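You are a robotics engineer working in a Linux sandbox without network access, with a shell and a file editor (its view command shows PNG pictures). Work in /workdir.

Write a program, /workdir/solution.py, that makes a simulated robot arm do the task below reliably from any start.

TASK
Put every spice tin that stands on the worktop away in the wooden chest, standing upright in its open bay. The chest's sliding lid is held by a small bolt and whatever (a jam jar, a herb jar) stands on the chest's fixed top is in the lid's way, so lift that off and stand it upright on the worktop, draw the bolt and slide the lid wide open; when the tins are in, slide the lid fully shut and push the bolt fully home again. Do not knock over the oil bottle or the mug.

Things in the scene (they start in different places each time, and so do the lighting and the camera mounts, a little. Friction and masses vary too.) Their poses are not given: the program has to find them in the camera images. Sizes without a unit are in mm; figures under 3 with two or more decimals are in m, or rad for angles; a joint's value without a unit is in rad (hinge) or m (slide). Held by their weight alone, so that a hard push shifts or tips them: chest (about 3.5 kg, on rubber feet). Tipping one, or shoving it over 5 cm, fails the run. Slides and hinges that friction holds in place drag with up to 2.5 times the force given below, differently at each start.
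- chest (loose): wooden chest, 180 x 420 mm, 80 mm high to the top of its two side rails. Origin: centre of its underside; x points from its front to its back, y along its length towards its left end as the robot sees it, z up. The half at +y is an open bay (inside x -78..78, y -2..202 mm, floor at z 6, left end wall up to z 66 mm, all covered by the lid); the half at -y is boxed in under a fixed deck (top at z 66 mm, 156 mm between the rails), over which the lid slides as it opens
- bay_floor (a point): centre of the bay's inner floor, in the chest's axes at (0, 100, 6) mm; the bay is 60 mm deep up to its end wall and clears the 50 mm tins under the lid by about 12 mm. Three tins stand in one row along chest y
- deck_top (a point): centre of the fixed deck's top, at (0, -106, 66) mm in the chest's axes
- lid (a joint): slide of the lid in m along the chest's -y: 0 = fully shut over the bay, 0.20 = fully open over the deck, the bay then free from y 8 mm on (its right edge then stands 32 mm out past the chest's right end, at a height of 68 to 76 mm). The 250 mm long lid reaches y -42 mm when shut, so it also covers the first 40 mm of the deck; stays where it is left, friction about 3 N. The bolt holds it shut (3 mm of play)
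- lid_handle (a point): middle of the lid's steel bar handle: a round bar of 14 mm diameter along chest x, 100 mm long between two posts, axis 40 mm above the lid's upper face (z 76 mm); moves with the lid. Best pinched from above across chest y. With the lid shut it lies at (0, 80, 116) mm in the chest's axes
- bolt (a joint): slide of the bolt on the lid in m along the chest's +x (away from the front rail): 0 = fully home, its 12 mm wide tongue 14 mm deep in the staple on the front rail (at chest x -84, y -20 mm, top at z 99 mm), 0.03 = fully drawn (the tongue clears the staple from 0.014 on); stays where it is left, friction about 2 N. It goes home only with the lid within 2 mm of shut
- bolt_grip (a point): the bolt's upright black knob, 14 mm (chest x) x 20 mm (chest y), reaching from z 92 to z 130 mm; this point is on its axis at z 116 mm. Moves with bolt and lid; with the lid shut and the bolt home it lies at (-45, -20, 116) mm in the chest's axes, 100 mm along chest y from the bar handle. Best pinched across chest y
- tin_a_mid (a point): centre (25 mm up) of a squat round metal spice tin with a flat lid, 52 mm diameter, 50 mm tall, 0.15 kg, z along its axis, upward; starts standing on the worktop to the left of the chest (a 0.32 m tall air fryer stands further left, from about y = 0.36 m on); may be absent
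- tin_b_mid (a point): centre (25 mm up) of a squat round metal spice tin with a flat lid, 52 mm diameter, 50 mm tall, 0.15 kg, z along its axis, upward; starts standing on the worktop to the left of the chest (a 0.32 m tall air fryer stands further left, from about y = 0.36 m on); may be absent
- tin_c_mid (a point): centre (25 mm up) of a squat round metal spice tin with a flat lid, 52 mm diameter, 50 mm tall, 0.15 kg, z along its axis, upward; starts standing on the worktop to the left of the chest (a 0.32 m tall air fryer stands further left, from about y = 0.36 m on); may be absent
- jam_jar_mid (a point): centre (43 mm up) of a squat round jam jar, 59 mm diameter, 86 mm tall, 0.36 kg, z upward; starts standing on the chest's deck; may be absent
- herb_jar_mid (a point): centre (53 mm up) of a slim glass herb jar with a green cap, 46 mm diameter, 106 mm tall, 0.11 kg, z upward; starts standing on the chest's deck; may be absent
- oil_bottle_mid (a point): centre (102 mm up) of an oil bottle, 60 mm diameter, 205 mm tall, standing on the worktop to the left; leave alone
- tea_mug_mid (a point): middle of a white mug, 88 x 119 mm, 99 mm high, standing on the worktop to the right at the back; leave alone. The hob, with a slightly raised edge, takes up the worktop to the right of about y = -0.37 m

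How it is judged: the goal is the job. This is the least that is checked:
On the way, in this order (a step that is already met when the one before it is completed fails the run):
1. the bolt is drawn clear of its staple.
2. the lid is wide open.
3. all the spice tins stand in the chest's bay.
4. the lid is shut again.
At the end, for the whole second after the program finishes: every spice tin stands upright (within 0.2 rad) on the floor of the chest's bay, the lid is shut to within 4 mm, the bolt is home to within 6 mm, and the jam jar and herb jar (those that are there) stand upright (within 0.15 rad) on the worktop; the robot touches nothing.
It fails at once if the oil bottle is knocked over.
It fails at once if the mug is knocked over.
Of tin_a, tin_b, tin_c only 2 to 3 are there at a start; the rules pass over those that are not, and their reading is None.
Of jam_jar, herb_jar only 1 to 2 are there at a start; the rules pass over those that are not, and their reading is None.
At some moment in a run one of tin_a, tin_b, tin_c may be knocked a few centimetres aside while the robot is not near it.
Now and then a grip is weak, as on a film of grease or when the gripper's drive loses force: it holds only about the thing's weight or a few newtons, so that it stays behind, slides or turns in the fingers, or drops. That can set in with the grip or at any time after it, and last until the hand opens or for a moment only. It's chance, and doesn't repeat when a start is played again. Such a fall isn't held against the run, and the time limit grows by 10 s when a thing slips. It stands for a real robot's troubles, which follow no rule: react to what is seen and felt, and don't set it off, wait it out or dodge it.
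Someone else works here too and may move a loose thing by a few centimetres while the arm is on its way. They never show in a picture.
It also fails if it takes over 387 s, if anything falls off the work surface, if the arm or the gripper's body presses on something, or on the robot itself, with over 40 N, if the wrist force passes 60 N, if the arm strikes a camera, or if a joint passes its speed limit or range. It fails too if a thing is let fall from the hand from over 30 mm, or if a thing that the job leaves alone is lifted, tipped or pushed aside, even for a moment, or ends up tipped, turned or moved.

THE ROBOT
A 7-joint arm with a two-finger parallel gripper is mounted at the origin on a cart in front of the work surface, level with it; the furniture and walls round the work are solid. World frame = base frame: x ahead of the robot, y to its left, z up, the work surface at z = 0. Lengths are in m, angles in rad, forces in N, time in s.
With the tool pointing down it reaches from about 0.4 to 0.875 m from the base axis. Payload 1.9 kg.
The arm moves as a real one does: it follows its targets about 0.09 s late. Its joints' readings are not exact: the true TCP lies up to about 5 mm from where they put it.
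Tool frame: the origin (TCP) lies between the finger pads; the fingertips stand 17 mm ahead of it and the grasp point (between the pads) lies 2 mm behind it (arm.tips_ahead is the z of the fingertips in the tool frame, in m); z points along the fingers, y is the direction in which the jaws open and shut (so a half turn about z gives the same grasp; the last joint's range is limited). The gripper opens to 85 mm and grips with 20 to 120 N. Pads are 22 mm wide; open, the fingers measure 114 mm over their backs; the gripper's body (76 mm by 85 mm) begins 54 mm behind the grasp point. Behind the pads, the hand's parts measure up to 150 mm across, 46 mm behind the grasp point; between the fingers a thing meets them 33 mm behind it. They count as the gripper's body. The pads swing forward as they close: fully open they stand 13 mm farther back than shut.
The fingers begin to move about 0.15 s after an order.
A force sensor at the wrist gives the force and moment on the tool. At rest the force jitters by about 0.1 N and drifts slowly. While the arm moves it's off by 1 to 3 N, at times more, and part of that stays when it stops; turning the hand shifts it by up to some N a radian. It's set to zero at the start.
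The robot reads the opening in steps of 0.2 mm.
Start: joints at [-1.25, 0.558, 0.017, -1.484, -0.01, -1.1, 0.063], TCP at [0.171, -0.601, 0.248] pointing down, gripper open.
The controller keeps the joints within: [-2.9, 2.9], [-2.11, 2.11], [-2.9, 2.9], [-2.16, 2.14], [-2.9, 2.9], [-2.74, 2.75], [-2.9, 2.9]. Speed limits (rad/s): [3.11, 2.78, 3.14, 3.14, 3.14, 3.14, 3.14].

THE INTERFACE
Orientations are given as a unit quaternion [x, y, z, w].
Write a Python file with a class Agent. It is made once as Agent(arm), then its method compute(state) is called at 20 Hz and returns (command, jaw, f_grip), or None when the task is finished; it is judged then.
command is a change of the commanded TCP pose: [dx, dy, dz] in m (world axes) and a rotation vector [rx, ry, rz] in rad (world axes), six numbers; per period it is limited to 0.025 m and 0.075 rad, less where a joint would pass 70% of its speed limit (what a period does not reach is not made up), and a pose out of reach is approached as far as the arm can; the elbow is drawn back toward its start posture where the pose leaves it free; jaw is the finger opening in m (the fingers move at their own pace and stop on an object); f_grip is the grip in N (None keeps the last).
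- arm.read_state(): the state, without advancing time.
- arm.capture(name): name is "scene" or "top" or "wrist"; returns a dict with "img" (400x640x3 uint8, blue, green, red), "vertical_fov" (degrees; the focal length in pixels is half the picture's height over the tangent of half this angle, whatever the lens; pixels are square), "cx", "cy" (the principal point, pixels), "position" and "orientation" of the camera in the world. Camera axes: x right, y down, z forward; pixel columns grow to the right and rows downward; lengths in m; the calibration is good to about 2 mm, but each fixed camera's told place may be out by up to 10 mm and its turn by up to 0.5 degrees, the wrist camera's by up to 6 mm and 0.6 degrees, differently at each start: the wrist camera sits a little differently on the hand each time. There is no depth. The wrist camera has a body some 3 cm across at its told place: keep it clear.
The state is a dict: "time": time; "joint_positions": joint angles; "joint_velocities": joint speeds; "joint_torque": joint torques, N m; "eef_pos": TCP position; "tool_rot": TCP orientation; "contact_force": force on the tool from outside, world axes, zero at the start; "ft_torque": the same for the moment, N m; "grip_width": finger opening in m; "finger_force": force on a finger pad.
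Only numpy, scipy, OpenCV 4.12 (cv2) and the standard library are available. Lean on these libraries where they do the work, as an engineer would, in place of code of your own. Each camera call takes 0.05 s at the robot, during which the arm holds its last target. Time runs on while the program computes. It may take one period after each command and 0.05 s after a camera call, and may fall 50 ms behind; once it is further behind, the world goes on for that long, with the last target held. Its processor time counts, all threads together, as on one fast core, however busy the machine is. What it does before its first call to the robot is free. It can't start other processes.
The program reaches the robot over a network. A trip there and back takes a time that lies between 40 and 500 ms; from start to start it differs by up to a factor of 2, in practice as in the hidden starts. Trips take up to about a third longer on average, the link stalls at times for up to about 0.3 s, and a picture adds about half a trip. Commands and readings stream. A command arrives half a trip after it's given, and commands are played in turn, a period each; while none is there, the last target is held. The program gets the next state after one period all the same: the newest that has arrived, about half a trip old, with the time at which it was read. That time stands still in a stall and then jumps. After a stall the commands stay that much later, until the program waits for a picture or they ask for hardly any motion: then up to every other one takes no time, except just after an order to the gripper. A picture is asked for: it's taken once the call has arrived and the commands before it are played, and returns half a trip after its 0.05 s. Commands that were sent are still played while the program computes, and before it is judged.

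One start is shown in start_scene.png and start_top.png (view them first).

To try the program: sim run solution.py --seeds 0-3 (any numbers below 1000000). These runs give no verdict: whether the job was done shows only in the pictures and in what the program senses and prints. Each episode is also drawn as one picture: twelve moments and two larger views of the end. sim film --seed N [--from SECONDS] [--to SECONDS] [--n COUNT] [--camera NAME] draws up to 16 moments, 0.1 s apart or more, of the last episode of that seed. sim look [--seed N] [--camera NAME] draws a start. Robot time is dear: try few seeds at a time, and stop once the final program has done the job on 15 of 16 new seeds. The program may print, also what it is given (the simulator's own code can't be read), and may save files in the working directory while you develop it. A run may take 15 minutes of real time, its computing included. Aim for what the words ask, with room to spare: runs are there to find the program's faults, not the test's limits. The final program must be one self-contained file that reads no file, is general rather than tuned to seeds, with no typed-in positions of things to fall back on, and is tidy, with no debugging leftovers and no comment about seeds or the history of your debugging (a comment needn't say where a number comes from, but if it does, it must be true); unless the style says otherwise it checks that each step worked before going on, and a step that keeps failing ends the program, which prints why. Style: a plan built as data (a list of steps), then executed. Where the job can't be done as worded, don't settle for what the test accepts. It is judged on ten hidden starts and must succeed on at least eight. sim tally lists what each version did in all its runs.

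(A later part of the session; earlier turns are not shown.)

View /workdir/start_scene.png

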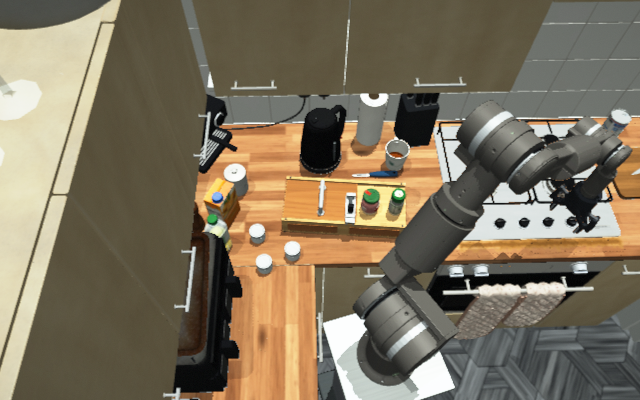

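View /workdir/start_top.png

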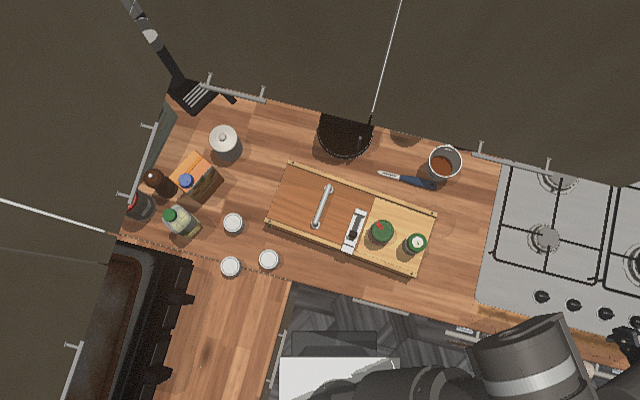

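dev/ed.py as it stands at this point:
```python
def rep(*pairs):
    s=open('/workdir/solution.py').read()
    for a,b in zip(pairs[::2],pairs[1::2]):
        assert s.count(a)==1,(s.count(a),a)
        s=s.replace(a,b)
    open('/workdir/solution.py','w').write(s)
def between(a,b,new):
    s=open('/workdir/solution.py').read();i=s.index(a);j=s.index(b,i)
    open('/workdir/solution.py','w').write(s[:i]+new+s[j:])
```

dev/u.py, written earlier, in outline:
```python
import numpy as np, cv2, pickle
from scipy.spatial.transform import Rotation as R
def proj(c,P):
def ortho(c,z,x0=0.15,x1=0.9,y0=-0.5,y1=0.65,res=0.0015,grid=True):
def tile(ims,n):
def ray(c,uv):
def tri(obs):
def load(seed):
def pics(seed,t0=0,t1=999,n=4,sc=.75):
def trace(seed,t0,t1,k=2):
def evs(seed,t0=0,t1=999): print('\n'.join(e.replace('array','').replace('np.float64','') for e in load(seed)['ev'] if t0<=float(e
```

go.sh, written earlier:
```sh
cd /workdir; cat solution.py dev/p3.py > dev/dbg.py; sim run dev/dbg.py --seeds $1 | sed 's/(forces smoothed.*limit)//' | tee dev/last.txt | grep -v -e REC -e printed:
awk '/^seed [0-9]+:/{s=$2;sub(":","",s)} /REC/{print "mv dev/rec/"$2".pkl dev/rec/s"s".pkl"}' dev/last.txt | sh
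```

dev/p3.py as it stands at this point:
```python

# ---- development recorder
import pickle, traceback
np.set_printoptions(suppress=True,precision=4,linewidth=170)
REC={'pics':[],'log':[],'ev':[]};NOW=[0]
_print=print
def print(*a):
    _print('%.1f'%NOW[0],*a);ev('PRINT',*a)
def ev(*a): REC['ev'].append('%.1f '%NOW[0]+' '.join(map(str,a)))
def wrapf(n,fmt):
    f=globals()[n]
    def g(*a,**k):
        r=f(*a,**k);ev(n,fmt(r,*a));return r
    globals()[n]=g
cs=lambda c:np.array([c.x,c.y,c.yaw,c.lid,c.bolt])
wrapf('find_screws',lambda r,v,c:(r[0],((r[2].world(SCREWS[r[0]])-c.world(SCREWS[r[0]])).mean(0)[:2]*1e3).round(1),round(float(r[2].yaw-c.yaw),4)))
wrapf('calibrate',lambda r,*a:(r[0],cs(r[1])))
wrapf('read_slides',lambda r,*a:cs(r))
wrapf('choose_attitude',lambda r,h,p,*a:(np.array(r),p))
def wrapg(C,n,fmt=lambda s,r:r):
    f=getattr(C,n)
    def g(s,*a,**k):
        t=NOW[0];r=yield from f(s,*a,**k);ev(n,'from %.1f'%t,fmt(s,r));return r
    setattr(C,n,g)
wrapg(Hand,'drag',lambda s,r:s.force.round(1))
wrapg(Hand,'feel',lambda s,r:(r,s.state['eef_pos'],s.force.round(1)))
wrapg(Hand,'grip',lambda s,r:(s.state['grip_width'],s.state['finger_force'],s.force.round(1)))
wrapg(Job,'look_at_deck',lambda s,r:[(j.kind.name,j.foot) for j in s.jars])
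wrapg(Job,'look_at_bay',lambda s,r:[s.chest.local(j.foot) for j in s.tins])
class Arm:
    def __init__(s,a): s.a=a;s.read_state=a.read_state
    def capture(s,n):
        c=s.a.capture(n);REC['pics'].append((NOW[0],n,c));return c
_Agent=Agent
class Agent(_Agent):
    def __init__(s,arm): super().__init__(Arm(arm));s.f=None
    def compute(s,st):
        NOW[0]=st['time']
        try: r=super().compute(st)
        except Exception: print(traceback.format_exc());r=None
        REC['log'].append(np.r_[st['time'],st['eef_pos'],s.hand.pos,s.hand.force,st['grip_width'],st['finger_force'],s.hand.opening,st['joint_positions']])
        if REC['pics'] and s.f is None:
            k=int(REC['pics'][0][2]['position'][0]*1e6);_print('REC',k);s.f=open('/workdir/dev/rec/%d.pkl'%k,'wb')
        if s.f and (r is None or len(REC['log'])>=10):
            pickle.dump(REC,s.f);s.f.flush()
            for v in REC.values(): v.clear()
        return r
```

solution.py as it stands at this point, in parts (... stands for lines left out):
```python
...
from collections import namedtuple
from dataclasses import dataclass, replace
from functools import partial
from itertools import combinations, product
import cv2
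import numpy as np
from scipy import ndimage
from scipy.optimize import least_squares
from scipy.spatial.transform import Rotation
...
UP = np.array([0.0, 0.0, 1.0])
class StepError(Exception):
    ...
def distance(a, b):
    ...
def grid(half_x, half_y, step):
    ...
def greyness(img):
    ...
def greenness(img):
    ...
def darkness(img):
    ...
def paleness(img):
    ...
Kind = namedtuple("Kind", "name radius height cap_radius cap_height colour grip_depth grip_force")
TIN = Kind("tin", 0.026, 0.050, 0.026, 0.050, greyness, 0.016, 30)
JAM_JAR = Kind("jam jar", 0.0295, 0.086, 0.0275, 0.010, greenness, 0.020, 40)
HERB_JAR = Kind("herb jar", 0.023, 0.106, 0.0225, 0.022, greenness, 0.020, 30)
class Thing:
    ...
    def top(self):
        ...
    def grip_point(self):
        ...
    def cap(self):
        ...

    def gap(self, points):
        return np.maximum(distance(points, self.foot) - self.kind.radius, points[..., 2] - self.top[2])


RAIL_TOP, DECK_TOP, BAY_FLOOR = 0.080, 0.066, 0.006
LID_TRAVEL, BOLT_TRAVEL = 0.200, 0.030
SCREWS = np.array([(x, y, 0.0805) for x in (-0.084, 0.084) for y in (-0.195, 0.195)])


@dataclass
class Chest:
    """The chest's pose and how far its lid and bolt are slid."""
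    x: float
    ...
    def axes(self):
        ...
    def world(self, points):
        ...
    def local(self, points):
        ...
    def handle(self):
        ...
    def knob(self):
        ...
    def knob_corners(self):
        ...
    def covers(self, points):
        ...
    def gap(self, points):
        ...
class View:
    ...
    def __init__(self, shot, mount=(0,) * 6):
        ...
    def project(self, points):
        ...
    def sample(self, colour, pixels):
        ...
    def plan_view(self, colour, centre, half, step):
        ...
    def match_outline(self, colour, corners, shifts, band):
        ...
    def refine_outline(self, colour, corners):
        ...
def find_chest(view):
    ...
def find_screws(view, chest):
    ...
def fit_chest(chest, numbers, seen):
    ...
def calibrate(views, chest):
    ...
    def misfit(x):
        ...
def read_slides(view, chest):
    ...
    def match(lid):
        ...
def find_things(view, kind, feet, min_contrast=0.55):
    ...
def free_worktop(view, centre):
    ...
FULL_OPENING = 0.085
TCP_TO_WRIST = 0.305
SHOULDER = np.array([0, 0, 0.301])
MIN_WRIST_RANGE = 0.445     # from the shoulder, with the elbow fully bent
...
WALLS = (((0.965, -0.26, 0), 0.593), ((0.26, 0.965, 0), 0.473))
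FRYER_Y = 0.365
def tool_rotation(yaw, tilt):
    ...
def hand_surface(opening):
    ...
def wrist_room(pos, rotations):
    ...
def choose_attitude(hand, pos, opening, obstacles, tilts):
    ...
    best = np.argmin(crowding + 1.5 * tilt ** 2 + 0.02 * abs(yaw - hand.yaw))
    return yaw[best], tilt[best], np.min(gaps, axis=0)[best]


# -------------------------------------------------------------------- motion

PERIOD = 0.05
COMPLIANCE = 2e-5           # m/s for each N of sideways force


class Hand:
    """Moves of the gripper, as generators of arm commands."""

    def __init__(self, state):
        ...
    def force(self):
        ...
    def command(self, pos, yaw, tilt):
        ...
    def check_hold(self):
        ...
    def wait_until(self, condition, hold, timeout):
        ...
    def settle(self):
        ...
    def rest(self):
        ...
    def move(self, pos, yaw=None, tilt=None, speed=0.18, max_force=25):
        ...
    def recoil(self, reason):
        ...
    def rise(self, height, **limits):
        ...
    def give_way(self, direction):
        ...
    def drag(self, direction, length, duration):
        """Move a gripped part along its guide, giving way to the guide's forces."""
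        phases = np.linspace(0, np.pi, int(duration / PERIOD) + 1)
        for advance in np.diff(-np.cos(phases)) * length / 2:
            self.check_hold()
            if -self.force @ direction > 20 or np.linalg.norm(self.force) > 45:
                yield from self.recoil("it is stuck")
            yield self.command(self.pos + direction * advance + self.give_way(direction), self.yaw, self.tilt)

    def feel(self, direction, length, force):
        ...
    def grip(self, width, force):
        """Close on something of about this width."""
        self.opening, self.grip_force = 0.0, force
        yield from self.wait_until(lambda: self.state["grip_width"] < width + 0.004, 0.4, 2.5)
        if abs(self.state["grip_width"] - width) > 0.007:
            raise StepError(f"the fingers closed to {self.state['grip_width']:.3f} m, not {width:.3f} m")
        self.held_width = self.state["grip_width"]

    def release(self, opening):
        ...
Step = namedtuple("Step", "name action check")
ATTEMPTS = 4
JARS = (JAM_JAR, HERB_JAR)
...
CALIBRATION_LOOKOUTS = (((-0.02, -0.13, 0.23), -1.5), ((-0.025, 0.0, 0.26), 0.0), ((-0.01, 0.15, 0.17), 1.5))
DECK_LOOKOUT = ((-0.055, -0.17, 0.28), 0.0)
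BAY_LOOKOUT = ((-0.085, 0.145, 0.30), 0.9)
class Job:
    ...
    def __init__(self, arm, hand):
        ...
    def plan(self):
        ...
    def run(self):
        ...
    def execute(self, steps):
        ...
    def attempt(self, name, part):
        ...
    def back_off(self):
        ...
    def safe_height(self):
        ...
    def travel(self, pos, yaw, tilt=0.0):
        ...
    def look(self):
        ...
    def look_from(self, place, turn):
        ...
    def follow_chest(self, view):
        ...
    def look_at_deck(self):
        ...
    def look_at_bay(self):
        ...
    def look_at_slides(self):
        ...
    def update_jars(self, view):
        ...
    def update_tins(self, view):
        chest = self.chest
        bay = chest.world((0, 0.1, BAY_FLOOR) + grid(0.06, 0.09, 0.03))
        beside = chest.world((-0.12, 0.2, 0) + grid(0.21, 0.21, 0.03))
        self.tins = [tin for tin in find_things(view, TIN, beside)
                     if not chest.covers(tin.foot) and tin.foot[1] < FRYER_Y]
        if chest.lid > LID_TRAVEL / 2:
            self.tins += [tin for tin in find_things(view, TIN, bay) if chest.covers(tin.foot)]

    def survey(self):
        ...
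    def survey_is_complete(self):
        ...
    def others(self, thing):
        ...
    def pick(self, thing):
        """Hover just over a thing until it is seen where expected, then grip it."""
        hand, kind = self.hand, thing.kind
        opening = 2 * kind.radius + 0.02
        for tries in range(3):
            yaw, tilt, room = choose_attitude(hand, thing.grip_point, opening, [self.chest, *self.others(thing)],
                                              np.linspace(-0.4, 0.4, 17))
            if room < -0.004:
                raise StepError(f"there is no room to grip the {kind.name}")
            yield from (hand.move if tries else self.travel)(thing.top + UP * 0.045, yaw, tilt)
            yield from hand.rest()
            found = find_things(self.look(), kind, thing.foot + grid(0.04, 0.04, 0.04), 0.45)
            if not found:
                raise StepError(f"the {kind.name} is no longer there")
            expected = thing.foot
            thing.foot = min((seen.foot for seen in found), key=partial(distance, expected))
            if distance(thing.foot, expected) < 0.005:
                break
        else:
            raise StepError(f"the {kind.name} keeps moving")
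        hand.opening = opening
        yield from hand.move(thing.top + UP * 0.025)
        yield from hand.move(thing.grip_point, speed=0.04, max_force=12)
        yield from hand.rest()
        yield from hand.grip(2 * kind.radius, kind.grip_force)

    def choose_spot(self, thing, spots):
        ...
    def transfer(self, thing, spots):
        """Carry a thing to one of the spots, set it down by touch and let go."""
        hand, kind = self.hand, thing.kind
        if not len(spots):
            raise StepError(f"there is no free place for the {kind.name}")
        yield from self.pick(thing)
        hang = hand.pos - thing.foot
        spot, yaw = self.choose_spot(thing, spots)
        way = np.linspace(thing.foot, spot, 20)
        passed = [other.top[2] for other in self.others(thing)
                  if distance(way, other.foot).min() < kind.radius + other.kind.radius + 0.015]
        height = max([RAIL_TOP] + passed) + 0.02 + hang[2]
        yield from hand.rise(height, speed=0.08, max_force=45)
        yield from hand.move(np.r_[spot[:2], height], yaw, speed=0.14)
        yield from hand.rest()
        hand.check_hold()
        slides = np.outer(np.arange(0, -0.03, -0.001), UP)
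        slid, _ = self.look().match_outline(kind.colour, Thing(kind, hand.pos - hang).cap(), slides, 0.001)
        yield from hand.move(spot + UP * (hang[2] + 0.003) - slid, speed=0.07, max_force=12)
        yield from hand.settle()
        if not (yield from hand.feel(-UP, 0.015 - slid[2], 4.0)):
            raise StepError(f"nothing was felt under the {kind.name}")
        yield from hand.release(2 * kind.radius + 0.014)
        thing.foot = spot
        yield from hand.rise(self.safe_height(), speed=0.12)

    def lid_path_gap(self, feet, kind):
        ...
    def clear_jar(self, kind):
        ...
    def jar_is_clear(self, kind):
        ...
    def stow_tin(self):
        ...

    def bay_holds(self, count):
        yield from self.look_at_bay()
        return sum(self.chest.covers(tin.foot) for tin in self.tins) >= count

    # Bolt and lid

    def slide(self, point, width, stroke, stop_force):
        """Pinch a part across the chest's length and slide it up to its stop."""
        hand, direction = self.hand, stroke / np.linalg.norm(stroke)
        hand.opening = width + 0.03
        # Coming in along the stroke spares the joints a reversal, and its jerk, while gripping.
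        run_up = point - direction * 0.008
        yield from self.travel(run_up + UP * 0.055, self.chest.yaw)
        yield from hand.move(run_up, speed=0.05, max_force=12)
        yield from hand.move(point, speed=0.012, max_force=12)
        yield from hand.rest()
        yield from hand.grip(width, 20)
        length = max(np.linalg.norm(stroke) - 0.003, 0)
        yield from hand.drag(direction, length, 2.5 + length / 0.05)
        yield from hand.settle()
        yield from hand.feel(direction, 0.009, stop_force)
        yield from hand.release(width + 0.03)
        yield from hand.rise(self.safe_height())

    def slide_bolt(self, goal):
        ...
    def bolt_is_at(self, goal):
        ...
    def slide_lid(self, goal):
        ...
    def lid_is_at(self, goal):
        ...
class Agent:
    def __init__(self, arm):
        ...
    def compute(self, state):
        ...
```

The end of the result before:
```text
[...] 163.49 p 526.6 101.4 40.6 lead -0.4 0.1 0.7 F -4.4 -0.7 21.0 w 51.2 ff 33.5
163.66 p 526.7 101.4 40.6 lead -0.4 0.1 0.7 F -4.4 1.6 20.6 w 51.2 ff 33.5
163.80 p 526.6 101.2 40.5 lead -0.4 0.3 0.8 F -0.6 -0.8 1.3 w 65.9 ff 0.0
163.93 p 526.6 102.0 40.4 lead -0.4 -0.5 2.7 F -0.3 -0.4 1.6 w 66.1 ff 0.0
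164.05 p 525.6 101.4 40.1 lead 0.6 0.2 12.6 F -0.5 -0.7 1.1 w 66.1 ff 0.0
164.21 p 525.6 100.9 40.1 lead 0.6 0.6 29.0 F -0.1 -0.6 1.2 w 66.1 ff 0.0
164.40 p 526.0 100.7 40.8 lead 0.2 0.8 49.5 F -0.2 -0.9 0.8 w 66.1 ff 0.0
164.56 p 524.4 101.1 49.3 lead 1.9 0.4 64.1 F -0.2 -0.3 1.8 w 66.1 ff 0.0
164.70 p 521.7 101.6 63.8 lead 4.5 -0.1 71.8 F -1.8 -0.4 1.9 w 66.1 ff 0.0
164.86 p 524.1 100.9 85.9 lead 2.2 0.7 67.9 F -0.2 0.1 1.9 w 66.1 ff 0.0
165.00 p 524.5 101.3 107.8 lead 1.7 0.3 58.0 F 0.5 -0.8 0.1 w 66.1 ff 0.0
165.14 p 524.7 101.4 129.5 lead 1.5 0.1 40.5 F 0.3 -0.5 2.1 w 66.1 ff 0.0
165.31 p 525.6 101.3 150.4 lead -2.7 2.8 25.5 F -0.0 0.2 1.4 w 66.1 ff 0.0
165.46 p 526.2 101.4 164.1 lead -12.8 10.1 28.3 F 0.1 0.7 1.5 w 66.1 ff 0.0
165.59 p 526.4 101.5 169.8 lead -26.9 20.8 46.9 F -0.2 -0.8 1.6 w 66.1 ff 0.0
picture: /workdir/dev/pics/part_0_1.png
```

```bash
cd /workdir/dev; python3 - <<'E'
from ed import *
rep("COMPLIANCE = 2e-5","COMPLIANCE = 1e-5",
"np.linspace(-0.4, 0.4, 17)","np.linspace(-0.5, 0.5, 21)","tin.foot[1] < FRYER_Y]","tin.foot[1] < FRYER_Y + 0.02]",
"        yield from hand.rise(height, speed=0.08, max_force=45)\n","        yield from hand.move(hand.pos + UP * 0.005, speed=0.008, max_force=50)\n        yield from hand.rise(height, speed=0.08, max_force=50)\n",
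'''        """Move a gripped part along its guide, giving way to the guide's forces."""
''','''        """Move a part along its guide, giving way to the guide's forces; returns its drag."""
        resistance = []
''','''            if -self.force @ direction > 20 or''','''            resistance.append(-self.force @ direction)
            if resistance[-1] > 18 or''',
'''self.give_way(direction), self.yaw, self.tilt)
''','''self.give_way(direction), self.yaw, self.tilt)
        return np.median(resistance[len(resistance) // 2:])
''',
'''        self.opening, self.grip_force = 0.0, force
''','''        self.grip_force = force
        while self.opening > width - 0.006:
            self.opening -= 0.0015
            yield np.zeros(6)
        self.opening = 0.0
''','"""Close on something','"""Close gently on something')
between("    def slide(self","class Agent",'''    def reach_round(self, point, width, direction):
        """Put the open fingers either side of a part. Coming in along its stroke
        spares the joints a reversal, and the jerk of it, once the part is held."""
        hand = self.hand
        hand.opening = width + 0.03
        run_up = point - direction * 0.008
        yield from self.travel(run_up + UP * 0.055, self.chest.yaw)
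        yield from hand.move(run_up, speed=0.05, max_force=12)
        yield from hand.move(point, speed=0.012, max_force=12)
        yield from hand.rest()

    def slide_to_stop(self, direction, length):
        """Slide the part in the fingers, feel for its stop `length` away, and leave it."""
        hand = self.hand
        drag = yield from hand.drag(direction, max(length - 0.002, 0), 2.5 + length / 0.06)
        yield from hand.settle()
        yield from hand.feel(direction, 0.0045, np.clip(drag, 2, 8) + 4)
        yield from hand.release(hand.state["grip_width"] + 0.025)
        yield from hand.rise(self.safe_height())

    def slide_bolt(self, goal):
        yield from self.look_at_slides()
        direction = self.chest.axes[0] * (1 if goal else -1)
        yield from self.reach_round(self.chest.knob() + UP * 0.006, KNOB_WIDTH, direction)
        yield from self.hand.grip(KNOB_WIDTH, 20)
        yield from self.slide_to_stop(direction, abs(goal - self.chest.bolt))

    def bolt_is_at(self, goal):
        yield from self.look_at_slides()
        return abs(self.chest.bolt - goal) < 0.003

    def slide_lid(self, goal):
        """The fingers close round the bar with a little play: clamped to it,
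        the arm's wobble would lift and shift the whole chest."""
        play = 0.001
        yield from self.look_at_slides()
        direction = self.chest.axes[1] * (-1 if goal else 1)
        yield from self.reach_round(self.chest.handle(), BAR_WIDTH, direction)
        yield from self.hand.release(BAR_WIDTH + 2 * play)
        yield from self.slide_to_stop(direction, abs(goal - self.chest.lid) + play)
        self.chest.lid = goal

    def lid_is_at(self, goal):
        yield from self.look_at_slides()
        return abs(self.chest.lid - goal) < (0.004 if goal else 0.002)


''')
rep("SCREWS = np","BAR_WIDTH, KNOB_WIDTH = 0.014, 0.020\nSCREWS = np")
E
sed -i "s/wrapg(Hand,'drag',lambda s,r:s.force.round(1))/wrapg(Hand,'drag',lambda s,r:(round(r,1),s.force.round(1)))/" p3.py
time sh go.sh 2-5; python3 -c "
from u import *
for s in range(2,6): peaks(s)
evs(2)"
```

```text
seed 2: ran (221.47 s, 1.77 s of it while the program computed)
  peaks : {'wrist_N': 20.23, 'joint_speed': 0.44}; upsets: ['tin_c knocked at 46.0 s', 'tin_a was moved 19 mm at 94.9 s']
    218.6 the job is done
seed 3: ran (211.93 s, 1.83 s of it while the program computed)
  peaks : {'wrist_N': 33.63, 'joint_speed': 0.37}; upsets: ['tin_a was moved 25 mm at 12.2 s', 'tin_c knocked at 28.8 s']
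    209.2 the job is done
seed 4: ran (202.3 s, 1.78 s of it while the program computed)
  peaks : {'wrist_N': 20.65, 'joint_speed': 0.43}
    199.7 the job is done
seed 5: ran (231.26 s, 2.16 s of it while the program computed)
  peaks : {'wrist_N': 27.67, 'joint_speed': 0.45}; upsets: ['tin_c knocked at 48.5 s']
    228.6 the job is done
seed 2 drawn, picture: /workdir/pics/film_18_2.png
seed 3 drawn, picture: /workdir/pics/film_18_3.png
seed 4 drawn, picture: /workdir/pics/film_18_4.png
seed 5 drawn, picture: /workdir/pics/film_18_5.png
4 run
2 [(40.7, [0, 3, 20], 44), (56.1, [-5, -13, 9], 20), (59.5, [-10, 8, 17], 20), (157.6, [-2, 0, 19], 51), (168.5, [-2, 2, 16], 51), (215.9, [12, -1, -14], 20)]
3 [(38.8, [1, 3, 16], 45), (51.0, [-6, 3, 37], 57), (60.2, [-2, 4, 21], 56), (75.3, [-8, -19, 9], 20), (79.6, [-10, -4, 11], 20), (129.2, [-3, -1, 18], 51), (145.7, [-2, 1, 21], 51), (191.1, [-1, -13, 8], 16), (207.0, [9, 0, -14], 20)]
4 [(44.4, [0, 1, 22], 45), (61.4, [-10, -16, 10], 20), (64.8, [-11, -1, 13], 20), (81.7, [6, 16, 1], 16), (97.4, [-3, 0, 18], 51), (147.1, [-3, 0, 20], 51), (157.9, [-3, 2, 17], 51), (197.5, [8, -3, -13], 20)]
5 [(40.5, [-1, 3, 20], 56), (64.6, [-2, 4, 29], 44), (81.2, [-12, -19, 13], 20), (133.2, [-2, -1, 15], 51), (157.6, [-1, 2, 19], 51), (171.8, [-2, 2, 17], 51), (182.2, [-1, 3, 19], 51), (226.0, [14, -4, -16], 20)]
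5.1 find_screws (([0, 2]), ([-4.7,  1.8]), -0.0061)
10.2 find_screws (([0, 1, 2, 3]), ([-6.3, -3.6]), -0.0013)
15.7 find_screws (([1, 3]), ([ 2.7, -3.3]), -0.0008)
15.7 find_screws (([0, 2]), ([4.1, 6.7]), -0.0003)
15.7 find_screws (([0, 1, 2, 3]), ([-2.4,  3.3]), 0.0006)
15.7 find_screws (([1, 3]), ([ 0.2, -0.1]), -0.0009)
15.7 calibrate (([ 0.0002, -0.0038,  0.0017,  0.002 , -0.0015, -0.0094]), ([ 0.507 , -0.0338, -0.2184,  0.    ,  0.    ]))
21.9 find_screws (([0, 2]), ([-0.2, -1.4]), -0.0003)
21.9 look_at_deck from 17.2 [('herb jar', ([ 0.4512, -0.201 ,  0.066 ]))]
21.9 choose_attitude (([-0.2192,  0.    ,  0.0418]), ([ 0.4512, -0.201 ,  0.152 ]))
30.4 grip from 28.8 (0.04444699999999999, 30.766536807641387, ([-0.4,  0. , -1.5]))
30.4 choose_attitude (([-0.255 ,  0.    ,  0.0294]), ([ 0.4095, -0.3146,  0.086 ]))
40.2 feel from 37.5 (True, ([ 0.409 , -0.3149,  0.085 ]), ([0.3, 0.8, 6.5]))
44.2 find_screws (([0, 2]), ([-0.2, -1.4]), -0.0006)
44.2 look_at_deck from 42.1 [('herb jar', ([ 0.4104, -0.3139,  0.    ]))]
47.1 find_screws (([0, 1, 2, 3]), ([-0.2, -0.3]), 0.0003)
47.1 read_slides [ 0.507  -0.0338 -0.2184  0.0003 -0.0002]
54.3 grip from 52.4 (0.019604, 20.336402356624603, ([0.2, 3.5, 2.4]))
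57.3 drag from 54.3 ((2.4), ([-1.2,  4. ,  6. ]))
59.2 feel from 57.7 (True, ([ 0.4877, -0.0504,  0.1223]), ([-7.8,  6.8, 12.7]))
62.1 find_screws (([0, 1, 2, 3]), ([-0.2, -0.2]), 0.0003)
62.1 read_slides [ 0.507  -0.0338 -0.2184  0.0012  0.0295]
63.5 find_screws (([0, 1, 2, 3]), ([-0.2, -0.2]), 0.0004)
63.5 read_slides [ 0.507  -0.0338 -0.2184 -0.0002  0.0287]
75.6 drag from 69.8 ((5.5), ([ 6. ,  4.4, -0.6]))
84.2 feel from 77.6 (False, ([ 0.48  , -0.148 ,  0.1162]), ([ 5.7,  4.3, -2.8]))
87.3 find_screws (([0, 2]), ([-0.2, -1.4]), -0.0007)
87.3 read_slides [ 0.507  -0.0338 -0.2184  0.198   0.0298]
92.2 find_screws (([1, 2, 3]), ([-0.2,  0.6]), -0.0005)
92.2 look_at_bay from 87.3 [([-0.0731,  0.2971,  0.    ]), ([-0.1615,  0.2739,  0.    ]), ([-0.1771,  0.1988,  0.    ])]
92.2 choose_attitude (([ 0.6984, -0.25  ,  0.0178]), ([0.4999, 0.2721, 0.034 ]))
101.5 grip from 99.9 (0.051206999999999996, 31.693471670150757, ([ 0.3, -0.3, -1.6]))
101.5 choose_attitude (([ 1.3352, -0.25  ,  0.0059]), ([0.5434, 0.1302, 0.04  ]))
114.4 feel from 110.2 (True, ([0.5442, 0.1303, 0.0402]), ([-0.4, -0.1,  2.7]))
119.7 find_screws (([1, 2, 3]), ([-0.2,  0.7]), -0.0005)
119.7 look_at_bay from 116.8 [([-0.1429,  0.2685,  0.    ]), ([-0.1772,  0.1991,  0.    ]), ([0.0013, 0.1693, 0.006 ])]
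121.2 find_screws (([1, 2, 3]), ([-0.2,  0.6]), -0.0001)
121.2 look_at_bay from 119.7 [([-0.143 ,  0.2687,  0.    ]), ([-0.1771,  0.1988,  0.    ]), ([0.0013, 0.1693, 0.006 ])]
121.2 choose_attitude (([ 1.1476, -0.1   ,  0.0206]), ([0.4256, 0.2595, 0.034 ]))
130.4 grip from 128.7 (0.051206999999999996, 31.68554663658142, ([-0.5,  0.4, -2.3]))
130.4 choose_attitude (([ 1.3342, -0.1   ,  0.0082]), ([0.5304, 0.0716, 0.04  ]))
141.6 feel from 138.4 (True, ([0.5313, 0.072 , 0.0409]), ([-0.2,  1.4, 11.5]))
146.6 find_screws (([1, 2, 3]), ([-0.3,  0.7]), -0.0001)
146.6 look_at_bay from 143.8 [([-0.1771,  0.1988,  0.    ]), ([0.0013, 0.1693, 0.006 ]), ([0.0006, 0.1088, 0.006 ])]
148.1 find_screws (([1, 2, 3]), ([-0.2,  0.7]), -0.0005)
148.1 look_at_bay from 146.6 [([-0.1771,  0.1988,  0.    ]), ([0.0013, 0.1693, 0.006 ]), ([0.0006, 0.1086, 0.006 ])]
148.1 choose_attitude (([0.4849, 0.1   , 0.0226]), ([0.3771, 0.1987, 0.034 ]))
157.1 grip from 155.1 (0.051376, 28.493620455265045, ([-2.5,  0.4, 19.1]))
157.1 choose_attitude (([1.3252, 0.1   , 0.0081]), ([0.5174, 0.0131, 0.04  ]))
167.9 feel from 166.1 (True, ([0.5177, 0.0131, 0.0416]), ([-0.8,  0.9,  7.8]))
173.2 find_screws (([1, 2, 3]), ([-0.2,  0.7]), -0.0004)
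173.2 look_at_bay from 170.1 [([0.0013, 0.1693, 0.006 ]), ([0.0003, 0.0468, 0.006 ]), ([0.0007, 0.1086, 0.006 ])]
178.3 find_screws (([0, 2]), ([-0.2, -1.4]), -0.0005)
178.3 read_slides [ 0.507  -0.0338 -0.2184  0.1981  0.0295]
190.5 drag from 184.8 ((5.9), ([-2.4, -5.7, -0.4]))
199.1 feel from 192.5 (False, ([0.5206, 0.045 , 0.1162]), ([ 0.2, -5.9,  5.6]))
202.3 find_screws (([0, 1, 2, 3]), ([-0.1, -0.3]), -0.0)
202.3 read_slides [ 0.507  -0.0338 -0.2184  0.0018  0.0292]
203.5 find_screws (([0, 1, 2, 3]), ([-0.3, -0.3]), 0.0005)
203.5 read_slides [ 0.507  -0.0338 -0.2184  0.0017  0.0295]
210.7 grip from 208.7 (0.019604, 20.810442566871643, ([-0.4,  0.1,  3.3]))
213.6 drag from 210.7 ((2.7), ([ 3.8,  0.6, -2.8]))
215.5 feel from 213.9 (True, ([ 0.4577, -0.0451,  0.1222]), ([  9.2,   0.4, -11.2]))
218.6 find_screws (([0, 1, 2, 3]), ([-0.6, -0.3]), 0.0005)
218.6 read_slides [ 0.507  -0.0338 -0.2184  0.0017 -0.0005]
218.6 PRINT the job is done

real	3m5.763s
user	0m0.056s
sys	0m0.006s
```

```bash
cd /workdir/dev; python3 -c "
from u import *
trace(2,184,200,8);print();trace(4,76,88,8)
for s in (3,4,5): evs(s)" | grep -v -e find_screws -e look_at -e choose
```

View /workdir/pics/film_18_5.png

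```text
184.03 p 481.8 -148.2 115.9 lead -0.4 -0.9 -0.2 F -0.0 0.2 0.3 w 43.9 ff 0.0
184.46 p 481.9 -148.4 116.2 lead -0.5 -0.6 -0.4 F -0.4 -0.2 0.0 w 41.6 ff 0.0
184.87 p 481.9 -148.4 116.2 lead -0.5 -0.4 -0.4 F -0.1 3.3 1.7 w 16.1 ff 1.7
185.23 p 481.9 -148.5 116.2 lead 0.4 3.6 -0.4 F 0.3 4.7 1.9 w 16.1 ff 2.5
185.66 p 481.8 -148.7 116.2 lead 2.3 12.1 -0.4 F 0.3 4.7 1.2 w 16.1 ff 2.5
185.95 p 481.9 -147.8 116.3 lead 4.9 23.3 -0.5 F -0.9 -0.5 0.2 w 16.1 ff 0.0
186.43 p 484.6 -135.7 116.3 lead 5.6 26.7 -0.5 F -1.8 -5.9 -0.5 w 16.1 ff 2.8
186.78 p 486.8 -125.5 116.3 lead 7.4 34.6 -0.5 F -1.4 -5.3 0.1 w 16.1 ff 2.8
187.22 p 490.5 -108.6 116.2 lead 8.1 37.6 -0.5 F -1.6 -4.4 0.4 w 16.1 ff 2.8
187.65 p 494.9 -88.5 116.3 lead 8.4 38.2 -0.5 F 1.3 -6.2 0.1 w 16.1 ff 2.9
188.03 p 498.2 -69.2 116.3 lead 9.6 39.6 -0.5 F 4.8 -6.5 -0.2 w 16.1 ff 2.9
188.43 p 500.6 -48.7 116.3 lead 11.6 38.6 -0.5 F 5.1 -7.1 0.3 w 16.1 ff 2.9
188.83 p 504.5 -29.0 117.0 lead 11.7 36.4 -1.2 F -0.1 -6.6 -3.4 w 16.1 ff 2.9
189.27 p 508.8 -9.4 117.0 lead 10.6 31.5 -1.3 F -0.7 -6.3 -5.0 w 16.1 ff 2.9
189.57 p 511.8 4.2 117.0 lead 10.1 29.1 -1.2 F -1.1 -5.7 -2.6 w 16.1 ff 2.8
190.05 p 515.5 21.0 117.0 lead 8.0 19.4 -1.2 F -1.3 -5.4 -1.5 w 16.1 ff 2.8
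190.43 p 517.6 30.8 117.0 lead 6.5 12.5 -1.2 F -2.1 -5.8 -0.7 w 16.1 ff 2.8
190.78 p 518.9 36.8 117.0 lead 5.2 6.5 -1.2 F -2.2 -5.2 0.3 w 16.1 ff 2.7
191.26 p 519.5 39.7 116.9 lead 4.5 3.6 -1.2 F -2.6 -4.8 2.1 w 16.1 ff 2.7
191.66 p 519.7 40.2 116.9 lead 4.4 3.1 -1.1 F -3.3 -5.3 4.2 w 16.1 ff 2.7
192.06 p 519.8 40.8 116.8 lead 4.3 2.5 -1.0 F -3.1 -5.0 5.1 w 16.1 ff 2.7
192.45 p 519.9 41.3 116.7 lead 4.2 2.0 -1.0 F -2.3 -5.1 5.1 w 16.1 ff 2.7
192.84 p 520.0 41.8 116.6 lead 4.4 3.2 -0.9 F -1.7 -5.2 5.1 w 16.1 ff 2.7
193.21 p 520.1 42.2 116.6 lead 4.4 3.2 -0.8 F -1.6 -5.4 5.3 w 16.1 ff 2.7
193.62 p 520.2 42.5 116.5 lead 4.4 3.2 -0.7 F -1.2 -5.8 5.1 w 16.1 ff 2.7
194.00 p 520.2 42.8 116.5 lead 4.4 3.2 -0.7 F -1.3 -5.6 5.8 w 16.1 ff 2.7
194.40 p 520.3 43.2 116.5 lead 4.4 3.2 -0.6 F -1.3 -5.6 5.7 w 16.1 ff 2.7
194.84 p 520.4 43.5 116.4 lead 4.5 3.2 -0.6 F -1.3 -5.6 5.6 w 16.1 ff 2.7
195.27 p 520.4 43.7 116.4 lead 4.5 3.2 -0.5 F -1.0 -5.6 5.5 w 16.1 ff 2.7
195.65 p 520.5 43.9 116.3 lead 4.5 3.2 -0.4 F -0.9 -5.8 5.2 w 16.1 ff 2.7
195.95 p 520.5 44.0 116.3 lead 4.5 3.2 -0.4 F -0.9 -5.6 5.7 w 16.1 ff 2.7
196.45 p 520.5 44.3 116.3 lead 4.5 3.2 -0.4 F -0.8 -5.7 5.2 w 16.1 ff 2.7
196.83 p 520.6 44.4 116.3 lead 4.5 3.2 -0.3 F -0.7 -5.5 6.0 w 16.1 ff 2.7
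197.25 p 520.6 44.5 116.3 lead 4.5 3.2 -0.3 F -0.8 -5.8 5.8 w 16.1 ff 2.7
197.62 p 520.6 44.6 116.3 lead 4.5 3.2 -0.2 F -0.8 -5.8 5.4 w 16.1 ff 2.7
198.03 p 520.6 44.7 116.2 lead 4.5 3.2 -0.2 F -0.8 -5.6 5.8 w 16.1 ff 2.7
198.46 p 520.6 44.9 116.2 lead 4.5 3.2 -0.2 F -0.6 -5.6 5.6 w 16.1 ff 2.7
198.84 p 520.6 45.0 116.2 lead 4.5 3.2 -0.1 F -0.2 -5.7 5.3 w 16.1 ff 2.7
199.26 p 520.7 45.1 116.2 lead 4.5 3.1 -0.1 F -0.1 -5.9 5.7 w 16.1 ff 2.7
199.60 p 520.7 45.1 116.2 lead 4.5 3.1 -0.1 F 0.1 -5.9 5.7 w 16.1 ff 2.7

76.05 p 530.4 24.7 116.0 lead -8.5 -24.0 -0.4 F 2.7 2.2 -1.1 w 16.1 ff 1.8
76.45 p 525.7 11.2 116.0 lead -10.1 -28.7 -0.4 F 2.4 2.7 -1.6 w 16.1 ff 1.8
76.82 p 520.4 -3.9 115.9 lead -11.8 -33.3 -0.4 F 1.7 3.6 -3.3 w 16.1 ff 1.8
77.17 p 514.7 -20.2 115.9 lead -13.2 -37.3 -0.4 F 2.4 3.0 -3.6 w 16.1 ff 1.8
77.64 p 506.4 -43.8 115.9 lead -11.9 -33.6 -0.4 F 1.4 4.0 -3.0 w 16.1 ff 1.9
78.05 p 499.2 -64.5 115.9 lead -11.1 -31.6 -0.4 F 1.9 3.3 -3.0 w 16.1 ff 1.8
78.42 p 492.7 -82.9 115.9 lead -10.5 -29.6 -0.4 F 0.6 5.0 -3.6 w 16.1 ff 1.8
78.84 p 486.1 -101.8 115.9 lead -8.6 -24.3 -0.4 F 0.6 3.3 -4.1 w 16.1 ff 1.8
79.24 p 480.6 -117.5 115.9 lead -6.6 -18.6 -0.4 F -0.2 4.3 -3.2 w 16.1 ff 1.8
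79.60 p 476.6 -129.0 115.9 lead -4.7 -13.1 -0.4 F -0.4 3.7 -3.2 w 16.1 ff 1.8
80.01 p 473.3 -138.4 115.9 lead -2.0 -5.4 -0.4 F -0.7 4.6 -2.1 w 16.1 ff 1.7
80.43 p 471.5 -143.6 115.9 lead -0.5 -1.0 -0.5 F -1.2 3.9 -2.4 w 16.1 ff 1.7
80.82 p 471.1 -144.8 116.0 lead -0.9 -2.0 -0.6 F 0.3 3.1 -3.1 w 16.1 ff 1.7
81.23 p 470.4 -146.9 116.1 lead -0.8 -1.9 -0.7 F 1.4 3.3 -2.9 w 16.1 ff 1.7
81.62 p 470.2 -147.2 116.0 lead -0.7 -1.5 -0.6 F 5.1 14.9 0.4 w 16.1 ff 7.8
82.04 p 469.2 -149.9 116.2 lead 0.4 1.1 0.3 F 0.0 0.1 0.2 w 41.1 ff 0.0
82.40 p 469.2 -149.9 116.2 lead 0.4 1.1 49.4 F 0.2 0.3 0.3 w 41.1 ff 0.0
82.83 p 467.0 -150.7 147.1 lead -15.7 -13.2 44.5 F 0.4 -0.2 0.6 w 41.1 ff 0.0
83.24 p 465.2 -151.8 176.5 lead -52.7 -44.1 60.8 F 0.7 1.1 0.3 w 53.1 ff 0.0
83.57 p 431.6 -182.8 219.9 lead -21.5 -15.0 20.1 F 0.3 -0.4 2.7 w 85.0 ff 0.0
84.04 p 409.8 -199.1 241.3 lead 0.4 1.5 -0.9 F 0.0 0.0 0.0 w 85.0 ff 0.0
85.02 p 410.0 -198.9 240.6 lead 7.2 35.3 6.0 F 0.2 0.1 0.3 w 85.0 ff 0.0
85.47 p 413.9 -176.9 242.8 lead 19.3 90.9 17.7 F -0.5 -1.0 -1.5 w 85.0 ff 0.0
85.84 p 427.1 -115.6 255.3 lead 25.7 125.1 22.4 F 0.1 -2.2 -0.3 w 85.0 ff 0.0
86.24 p 439.5 -22.6 268.3 lead 30.1 113.6 24.1 F -0.5 -0.4 -0.5 w 85.0 ff 0.0
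86.66 p 461.2 69.7 289.1 lead 16.8 61.7 10.6 F 2.3 -0.9 0.0 w 85.0 ff 0.0
87.08 p 476.6 126.0 298.4 lead 1.8 7.2 1.6 F -0.2 0.3 -0.4 w 85.0 ff 0.0
87.47 p 478.9 132.8 300.4 lead -0.5 0.5 -0.4 F 0.6 0.2 -0.3 w 85.0 ff 0.0
87.86 p 478.7 132.7 300.2 lead -0.3 0.5 -0.2 F 1.1 -0.1 0.0 w 85.0 ff 0.0
15.2 calibrate (([ 0.0001,  0.0004,  0.0057,  0.0051,  0.0062, -0.003 ]), ([ 0.4953, -0.0259, -0.2943,  0.    ,  0.    ]))
29.0 grip from 27.5 (0.044615999999999996, 30.784725733101368, ([0.3, 0.2, 0. ]))
38.2 feel from 35.5 (True, ([ 0.412 , -0.3096,  0.085 ]), ([ 1.3,  1.7, 15.5]))
51.2 grip from 49.7 (0.056953, 41.81872411456425, ([-1. , -1.7, 14.2]))
59.7 feel from 58.4 (True, ([ 0.3309, -0.293 ,  0.0672]), ([-1.1,  2.2, 13.7]))
66.9 read_slides [ 0.4953 -0.0259 -0.2943  0.0002  0.0003]
73.7 grip from 71.8 (0.019604, 20.307719707489014, ([ 0.5, -1.4, -0.6]))
76.7 drag from 73.7 ((2.2), ([-3.8, -4.2,  2.5]))
79.0 feel from 77.0 (True, ([ 0.4753, -0.0408,  0.1219]), ([-9.9, -3.3, 10.3]))
81.8 read_slides [ 0.4953 -0.0259 -0.2943  0.0002  0.0291]
83.0 read_slides [ 0.4953 -0.0259 -0.2943  0.0005  0.0291]
95.2 drag from 89.4 ((7.4), ([ 3. ,  6.6, -4.3]))
98.9 feel from 95.9 (False, ([ 0.4603, -0.142 ,  0.1162]), ([ 6.2,  5.1, -5.4]))
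101.8 read_slides [ 0.4953 -0.0259 -0.2943  0.2017  0.03  ]
118.8 grip from 117.2 (0.051376, 31.478700041770935, ([ 0.2,  0.1, -0.8]))
128.8 feel from 126.2 (True, ([0.5442, 0.1349, 0.0403]), ([-0.9, -0.2,  5.3]))
145.8 grip from 144.3 (0.051376, 28.10144394636154, ([ 0.1,  0.8, 16.8]))
160.3 feel from 155.6 (True, ([0.5256, 0.0736, 0.0417]), ([-0.3, -0.4,  5.2]))
172.7 read_slides [ 0.4953 -0.0259 -0.2943  0.2016  0.0302]
184.8 drag from 178.9 ((7.3), ([-2.8, -6.2,  2.3]))
190.8 feel from 186.8 (True, ([0.515 , 0.0535, 0.1157]), ([ -1.7, -11.7,   8.1]))
193.9 read_slides [ 0.4953 -0.0259 -0.2943  0.0006  0.0295]
195.2 read_slides [ 0.4953 -0.0259 -0.2943  0.0003  0.0296]
201.8 grip from 200.1 (0.019604, 20.817307233810425, ([-1.3,  0.1,  3.4]))
204.8 drag from 201.8 ((2.0), ([ 2.9,  3.4, -5.5]))
206.5 feel from 205.1 (True, ([ 0.4456, -0.032 ,  0.122 ]), ([  8.6,   0.4, -11.4]))
209.2 read_slides [ 0.4953 -0.0259 -0.2943 -0.0001  0.0004]
209.2 PRINT the job is done
15.2 calibrate (([-0.0002,  0.0025, -0.0012,  0.0031,  0.0047, -0.0009]), ([ 0.5107, -0.0317, -0.3367,  0.    ,  0.    ]))
30.0 grip from 28.5 (0.044615999999999996, 30.884125381708145, ([-0.1,  0. , -1.3]))
44.4 feel from 37.2 (True, ([ 0.4107, -0.3113,  0.0784]), ([-0.3,  0.9, 20.8]))
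53.2 read_slides [ 0.5107 -0.0317 -0.3367 -0.0002 -0.0005]
59.8 grip from 58.0 (0.019604, 20.35205841064453, ([ 0.1,  0.2, -0.1]))
62.8 drag from 59.8 ((3.6), ([-5. , -2.7,  4.4]))
64.8 feel from 63.1 (True, ([ 0.4894, -0.0456,  0.1224]), ([-10.6,  -1.7,  10.3]))
67.5 read_slides [ 0.5107 -0.0317 -0.3367  0.0002  0.0293]
68.5 read_slides [ 0.5107 -0.0317 -0.3367  0.0001  0.0296]
80.0 drag from 74.2 ((3.8), ([-0.7,  4.6, -2.1]))
81.2 feel from 80.3 (False, ([ 0.4704, -0.1469,  0.1161]), ([ 1.4,  3.3, -2.9]))
84.0 read_slides [ 0.5107 -0.0317 -0.3367  0.2004  0.0294]
97.6 grip from 96.1 (0.051376, 29.009589850902557, ([ 1.5,  0.6, 12.4]))
107.3 feel from 104.7 (True, ([0.5661, 0.1269, 0.0395]), ([0.1, 1. , 4.6]))
122.2 grip from 120.7 (0.051376, 29.500054121017456, ([1.4, 1.8, 9.8]))
132.5 feel from 129.9 (True, ([0.5464, 0.0708, 0.0409]), ([0.8, 0.7, 4.6]))
146.9 grip from 144.9 (0.051376, 28.28021764755249, ([-3.1, -0. , 20.2]))
157.9 feel from 155.5 (True, ([0.5269, 0.0138, 0.0414]), ([-2.9,  1.8, 17.5]))
168.0 read_slides [ 0.5107 -0.0317 -0.3367  0.2001  0.0288]
180.2 drag from 174.3 ((3.8), ([-4.6, -2.3,  0.7]))
181.8 feel from 180.5 (True, ([0.5373, 0.0453, 0.116 ]), ([-4.1, -7.5, -2.1]))
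184.9 read_slides [ 0.5107 -0.0317 -0.3367  0.0006  0.0295]
186.0 read_slides [ 0.5107 -0.0317 -0.3367  0.0004  0.0294]
192.6 grip from 190.8 (0.019604, 20.76469659805298, ([-0.8,  0.8,  3.3]))
195.6 drag from 192.6 ((3.1), ([ 2.3, -2.6, -2. ]))
197.2 feel from 195.8 (True, ([ 0.4607, -0.0355,  0.1221]), ([  8.2,  -3.1, -11.7]))
199.7 read_slides [ 0.5107 -0.0317 -0.3367 -0.     -0.0002]
199.7 PRINT the job is done
15.2 calibrate (([-0.0008,  0.0044,  0.0017, -0.0004,  0.0021, -0.0092]), ([ 0.5105, -0.0174, -0.3704,  0.    ,  0.    ]))
31.2 grip from 29.8 (0.056276999999999994, 42.38673235871829, ([-0.1,  0.1, -0.7]))
40.0 feel from 37.6 (True, ([ 0.4166, -0.302 ,  0.0659]), ([0.1, 1.4, 8.7]))
54.8 grip from 53.3 (0.04444699999999999, 29.691893921899464, ([-0.8,  0.7,  9.6]))
64.3 feel from 61.9 (True, ([ 0.3375, -0.2825,  0.0857]), ([-1.2,  0.4,  5.6]))
72.6 read_slides [ 0.5105 -0.0174 -0.3704 -0.0009  0.0006]
79.7 grip from 77.8 (0.019604, 20.580187439918518, ([-1.1, -6.8,  1.7]))
82.6 drag from 79.7 ((4.6), ([-6.8, -4.6,  2.6]))
85.2 feel from 83.0 (False, ([ 0.4894, -0.0305,  0.1224]), ([-6.8, -5. ,  3.3]))
87.9 read_slides [ 0.5105 -0.0174 -0.3704  0.0003  0.0289]
89.1 read_slides [ 0.5105 -0.0174 -0.3704  0.0007  0.0293]
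100.5 drag from 94.8 ((5.1), ([ 3.4,  4. , -3.5]))
102.8 feel from 101.1 (True, ([ 0.4668, -0.1314,  0.1162]), ([ 5.2,  7.7, -3.7]))
105.8 read_slides [ 0.5105 -0.0174 -0.3704  0.2026  0.0303]
120.5 grip from 119.0 (0.051376, 31.599061489105225, ([-0.4,  0.2, -2.1]))
132.8 feel from 128.0 (True, ([0.5712, 0.1394, 0.0397]), ([-0.9, -0.4, 14.5]))
148.0 grip from 146.4 (0.051206999999999996, 30.748690366744995, ([0.9, 0.8, 2.5]))
157.1 feel from 155.5 (True, ([0.5499, 0.0827, 0.0414]), ([-0. ,  2.6, 10.2]))
172.0 grip from 170.5 (0.051376, 28.980423510074615, ([-0.5,  1.9, 11.8]))
182.2 feel from 179.6 (True, ([0.5286, 0.0276, 0.0415]), ([-0.9,  3.2, 18.6]))
192.3 read_slides [ 0.5105 -0.0174 -0.3704  0.2028  0.0304]
205.1 drag from 199.2 ((5.0), ([-5.3, -2.4,  4.1]))
209.9 feel from 207.1 (True, ([0.5372, 0.0598, 0.1164]), ([-6.9, -7.3,  1.1]))
213.1 read_slides [ 0.5105 -0.0174 -0.3704  0.0002  0.0291]
214.3 read_slides [ 0.5105 -0.0174 -0.3704  0.0005  0.0297]
221.2 grip from 219.3 (0.019604, 20.812598168849945, ([0.3, 0. , 4.2]))
224.2 drag from 221.2 ((4.5), ([ 4.5, -0.9, -1.6]))
225.8 feel from 224.5 (True, ([ 0.4606, -0.0196,  0.122 ]), ([ 10.8,  -3.1, -12.8]))
228.6 read_slides [ 0.5105 -0.0174 -0.3704 -0.0006  0.0006]
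228.6 PRINT the job is done
```

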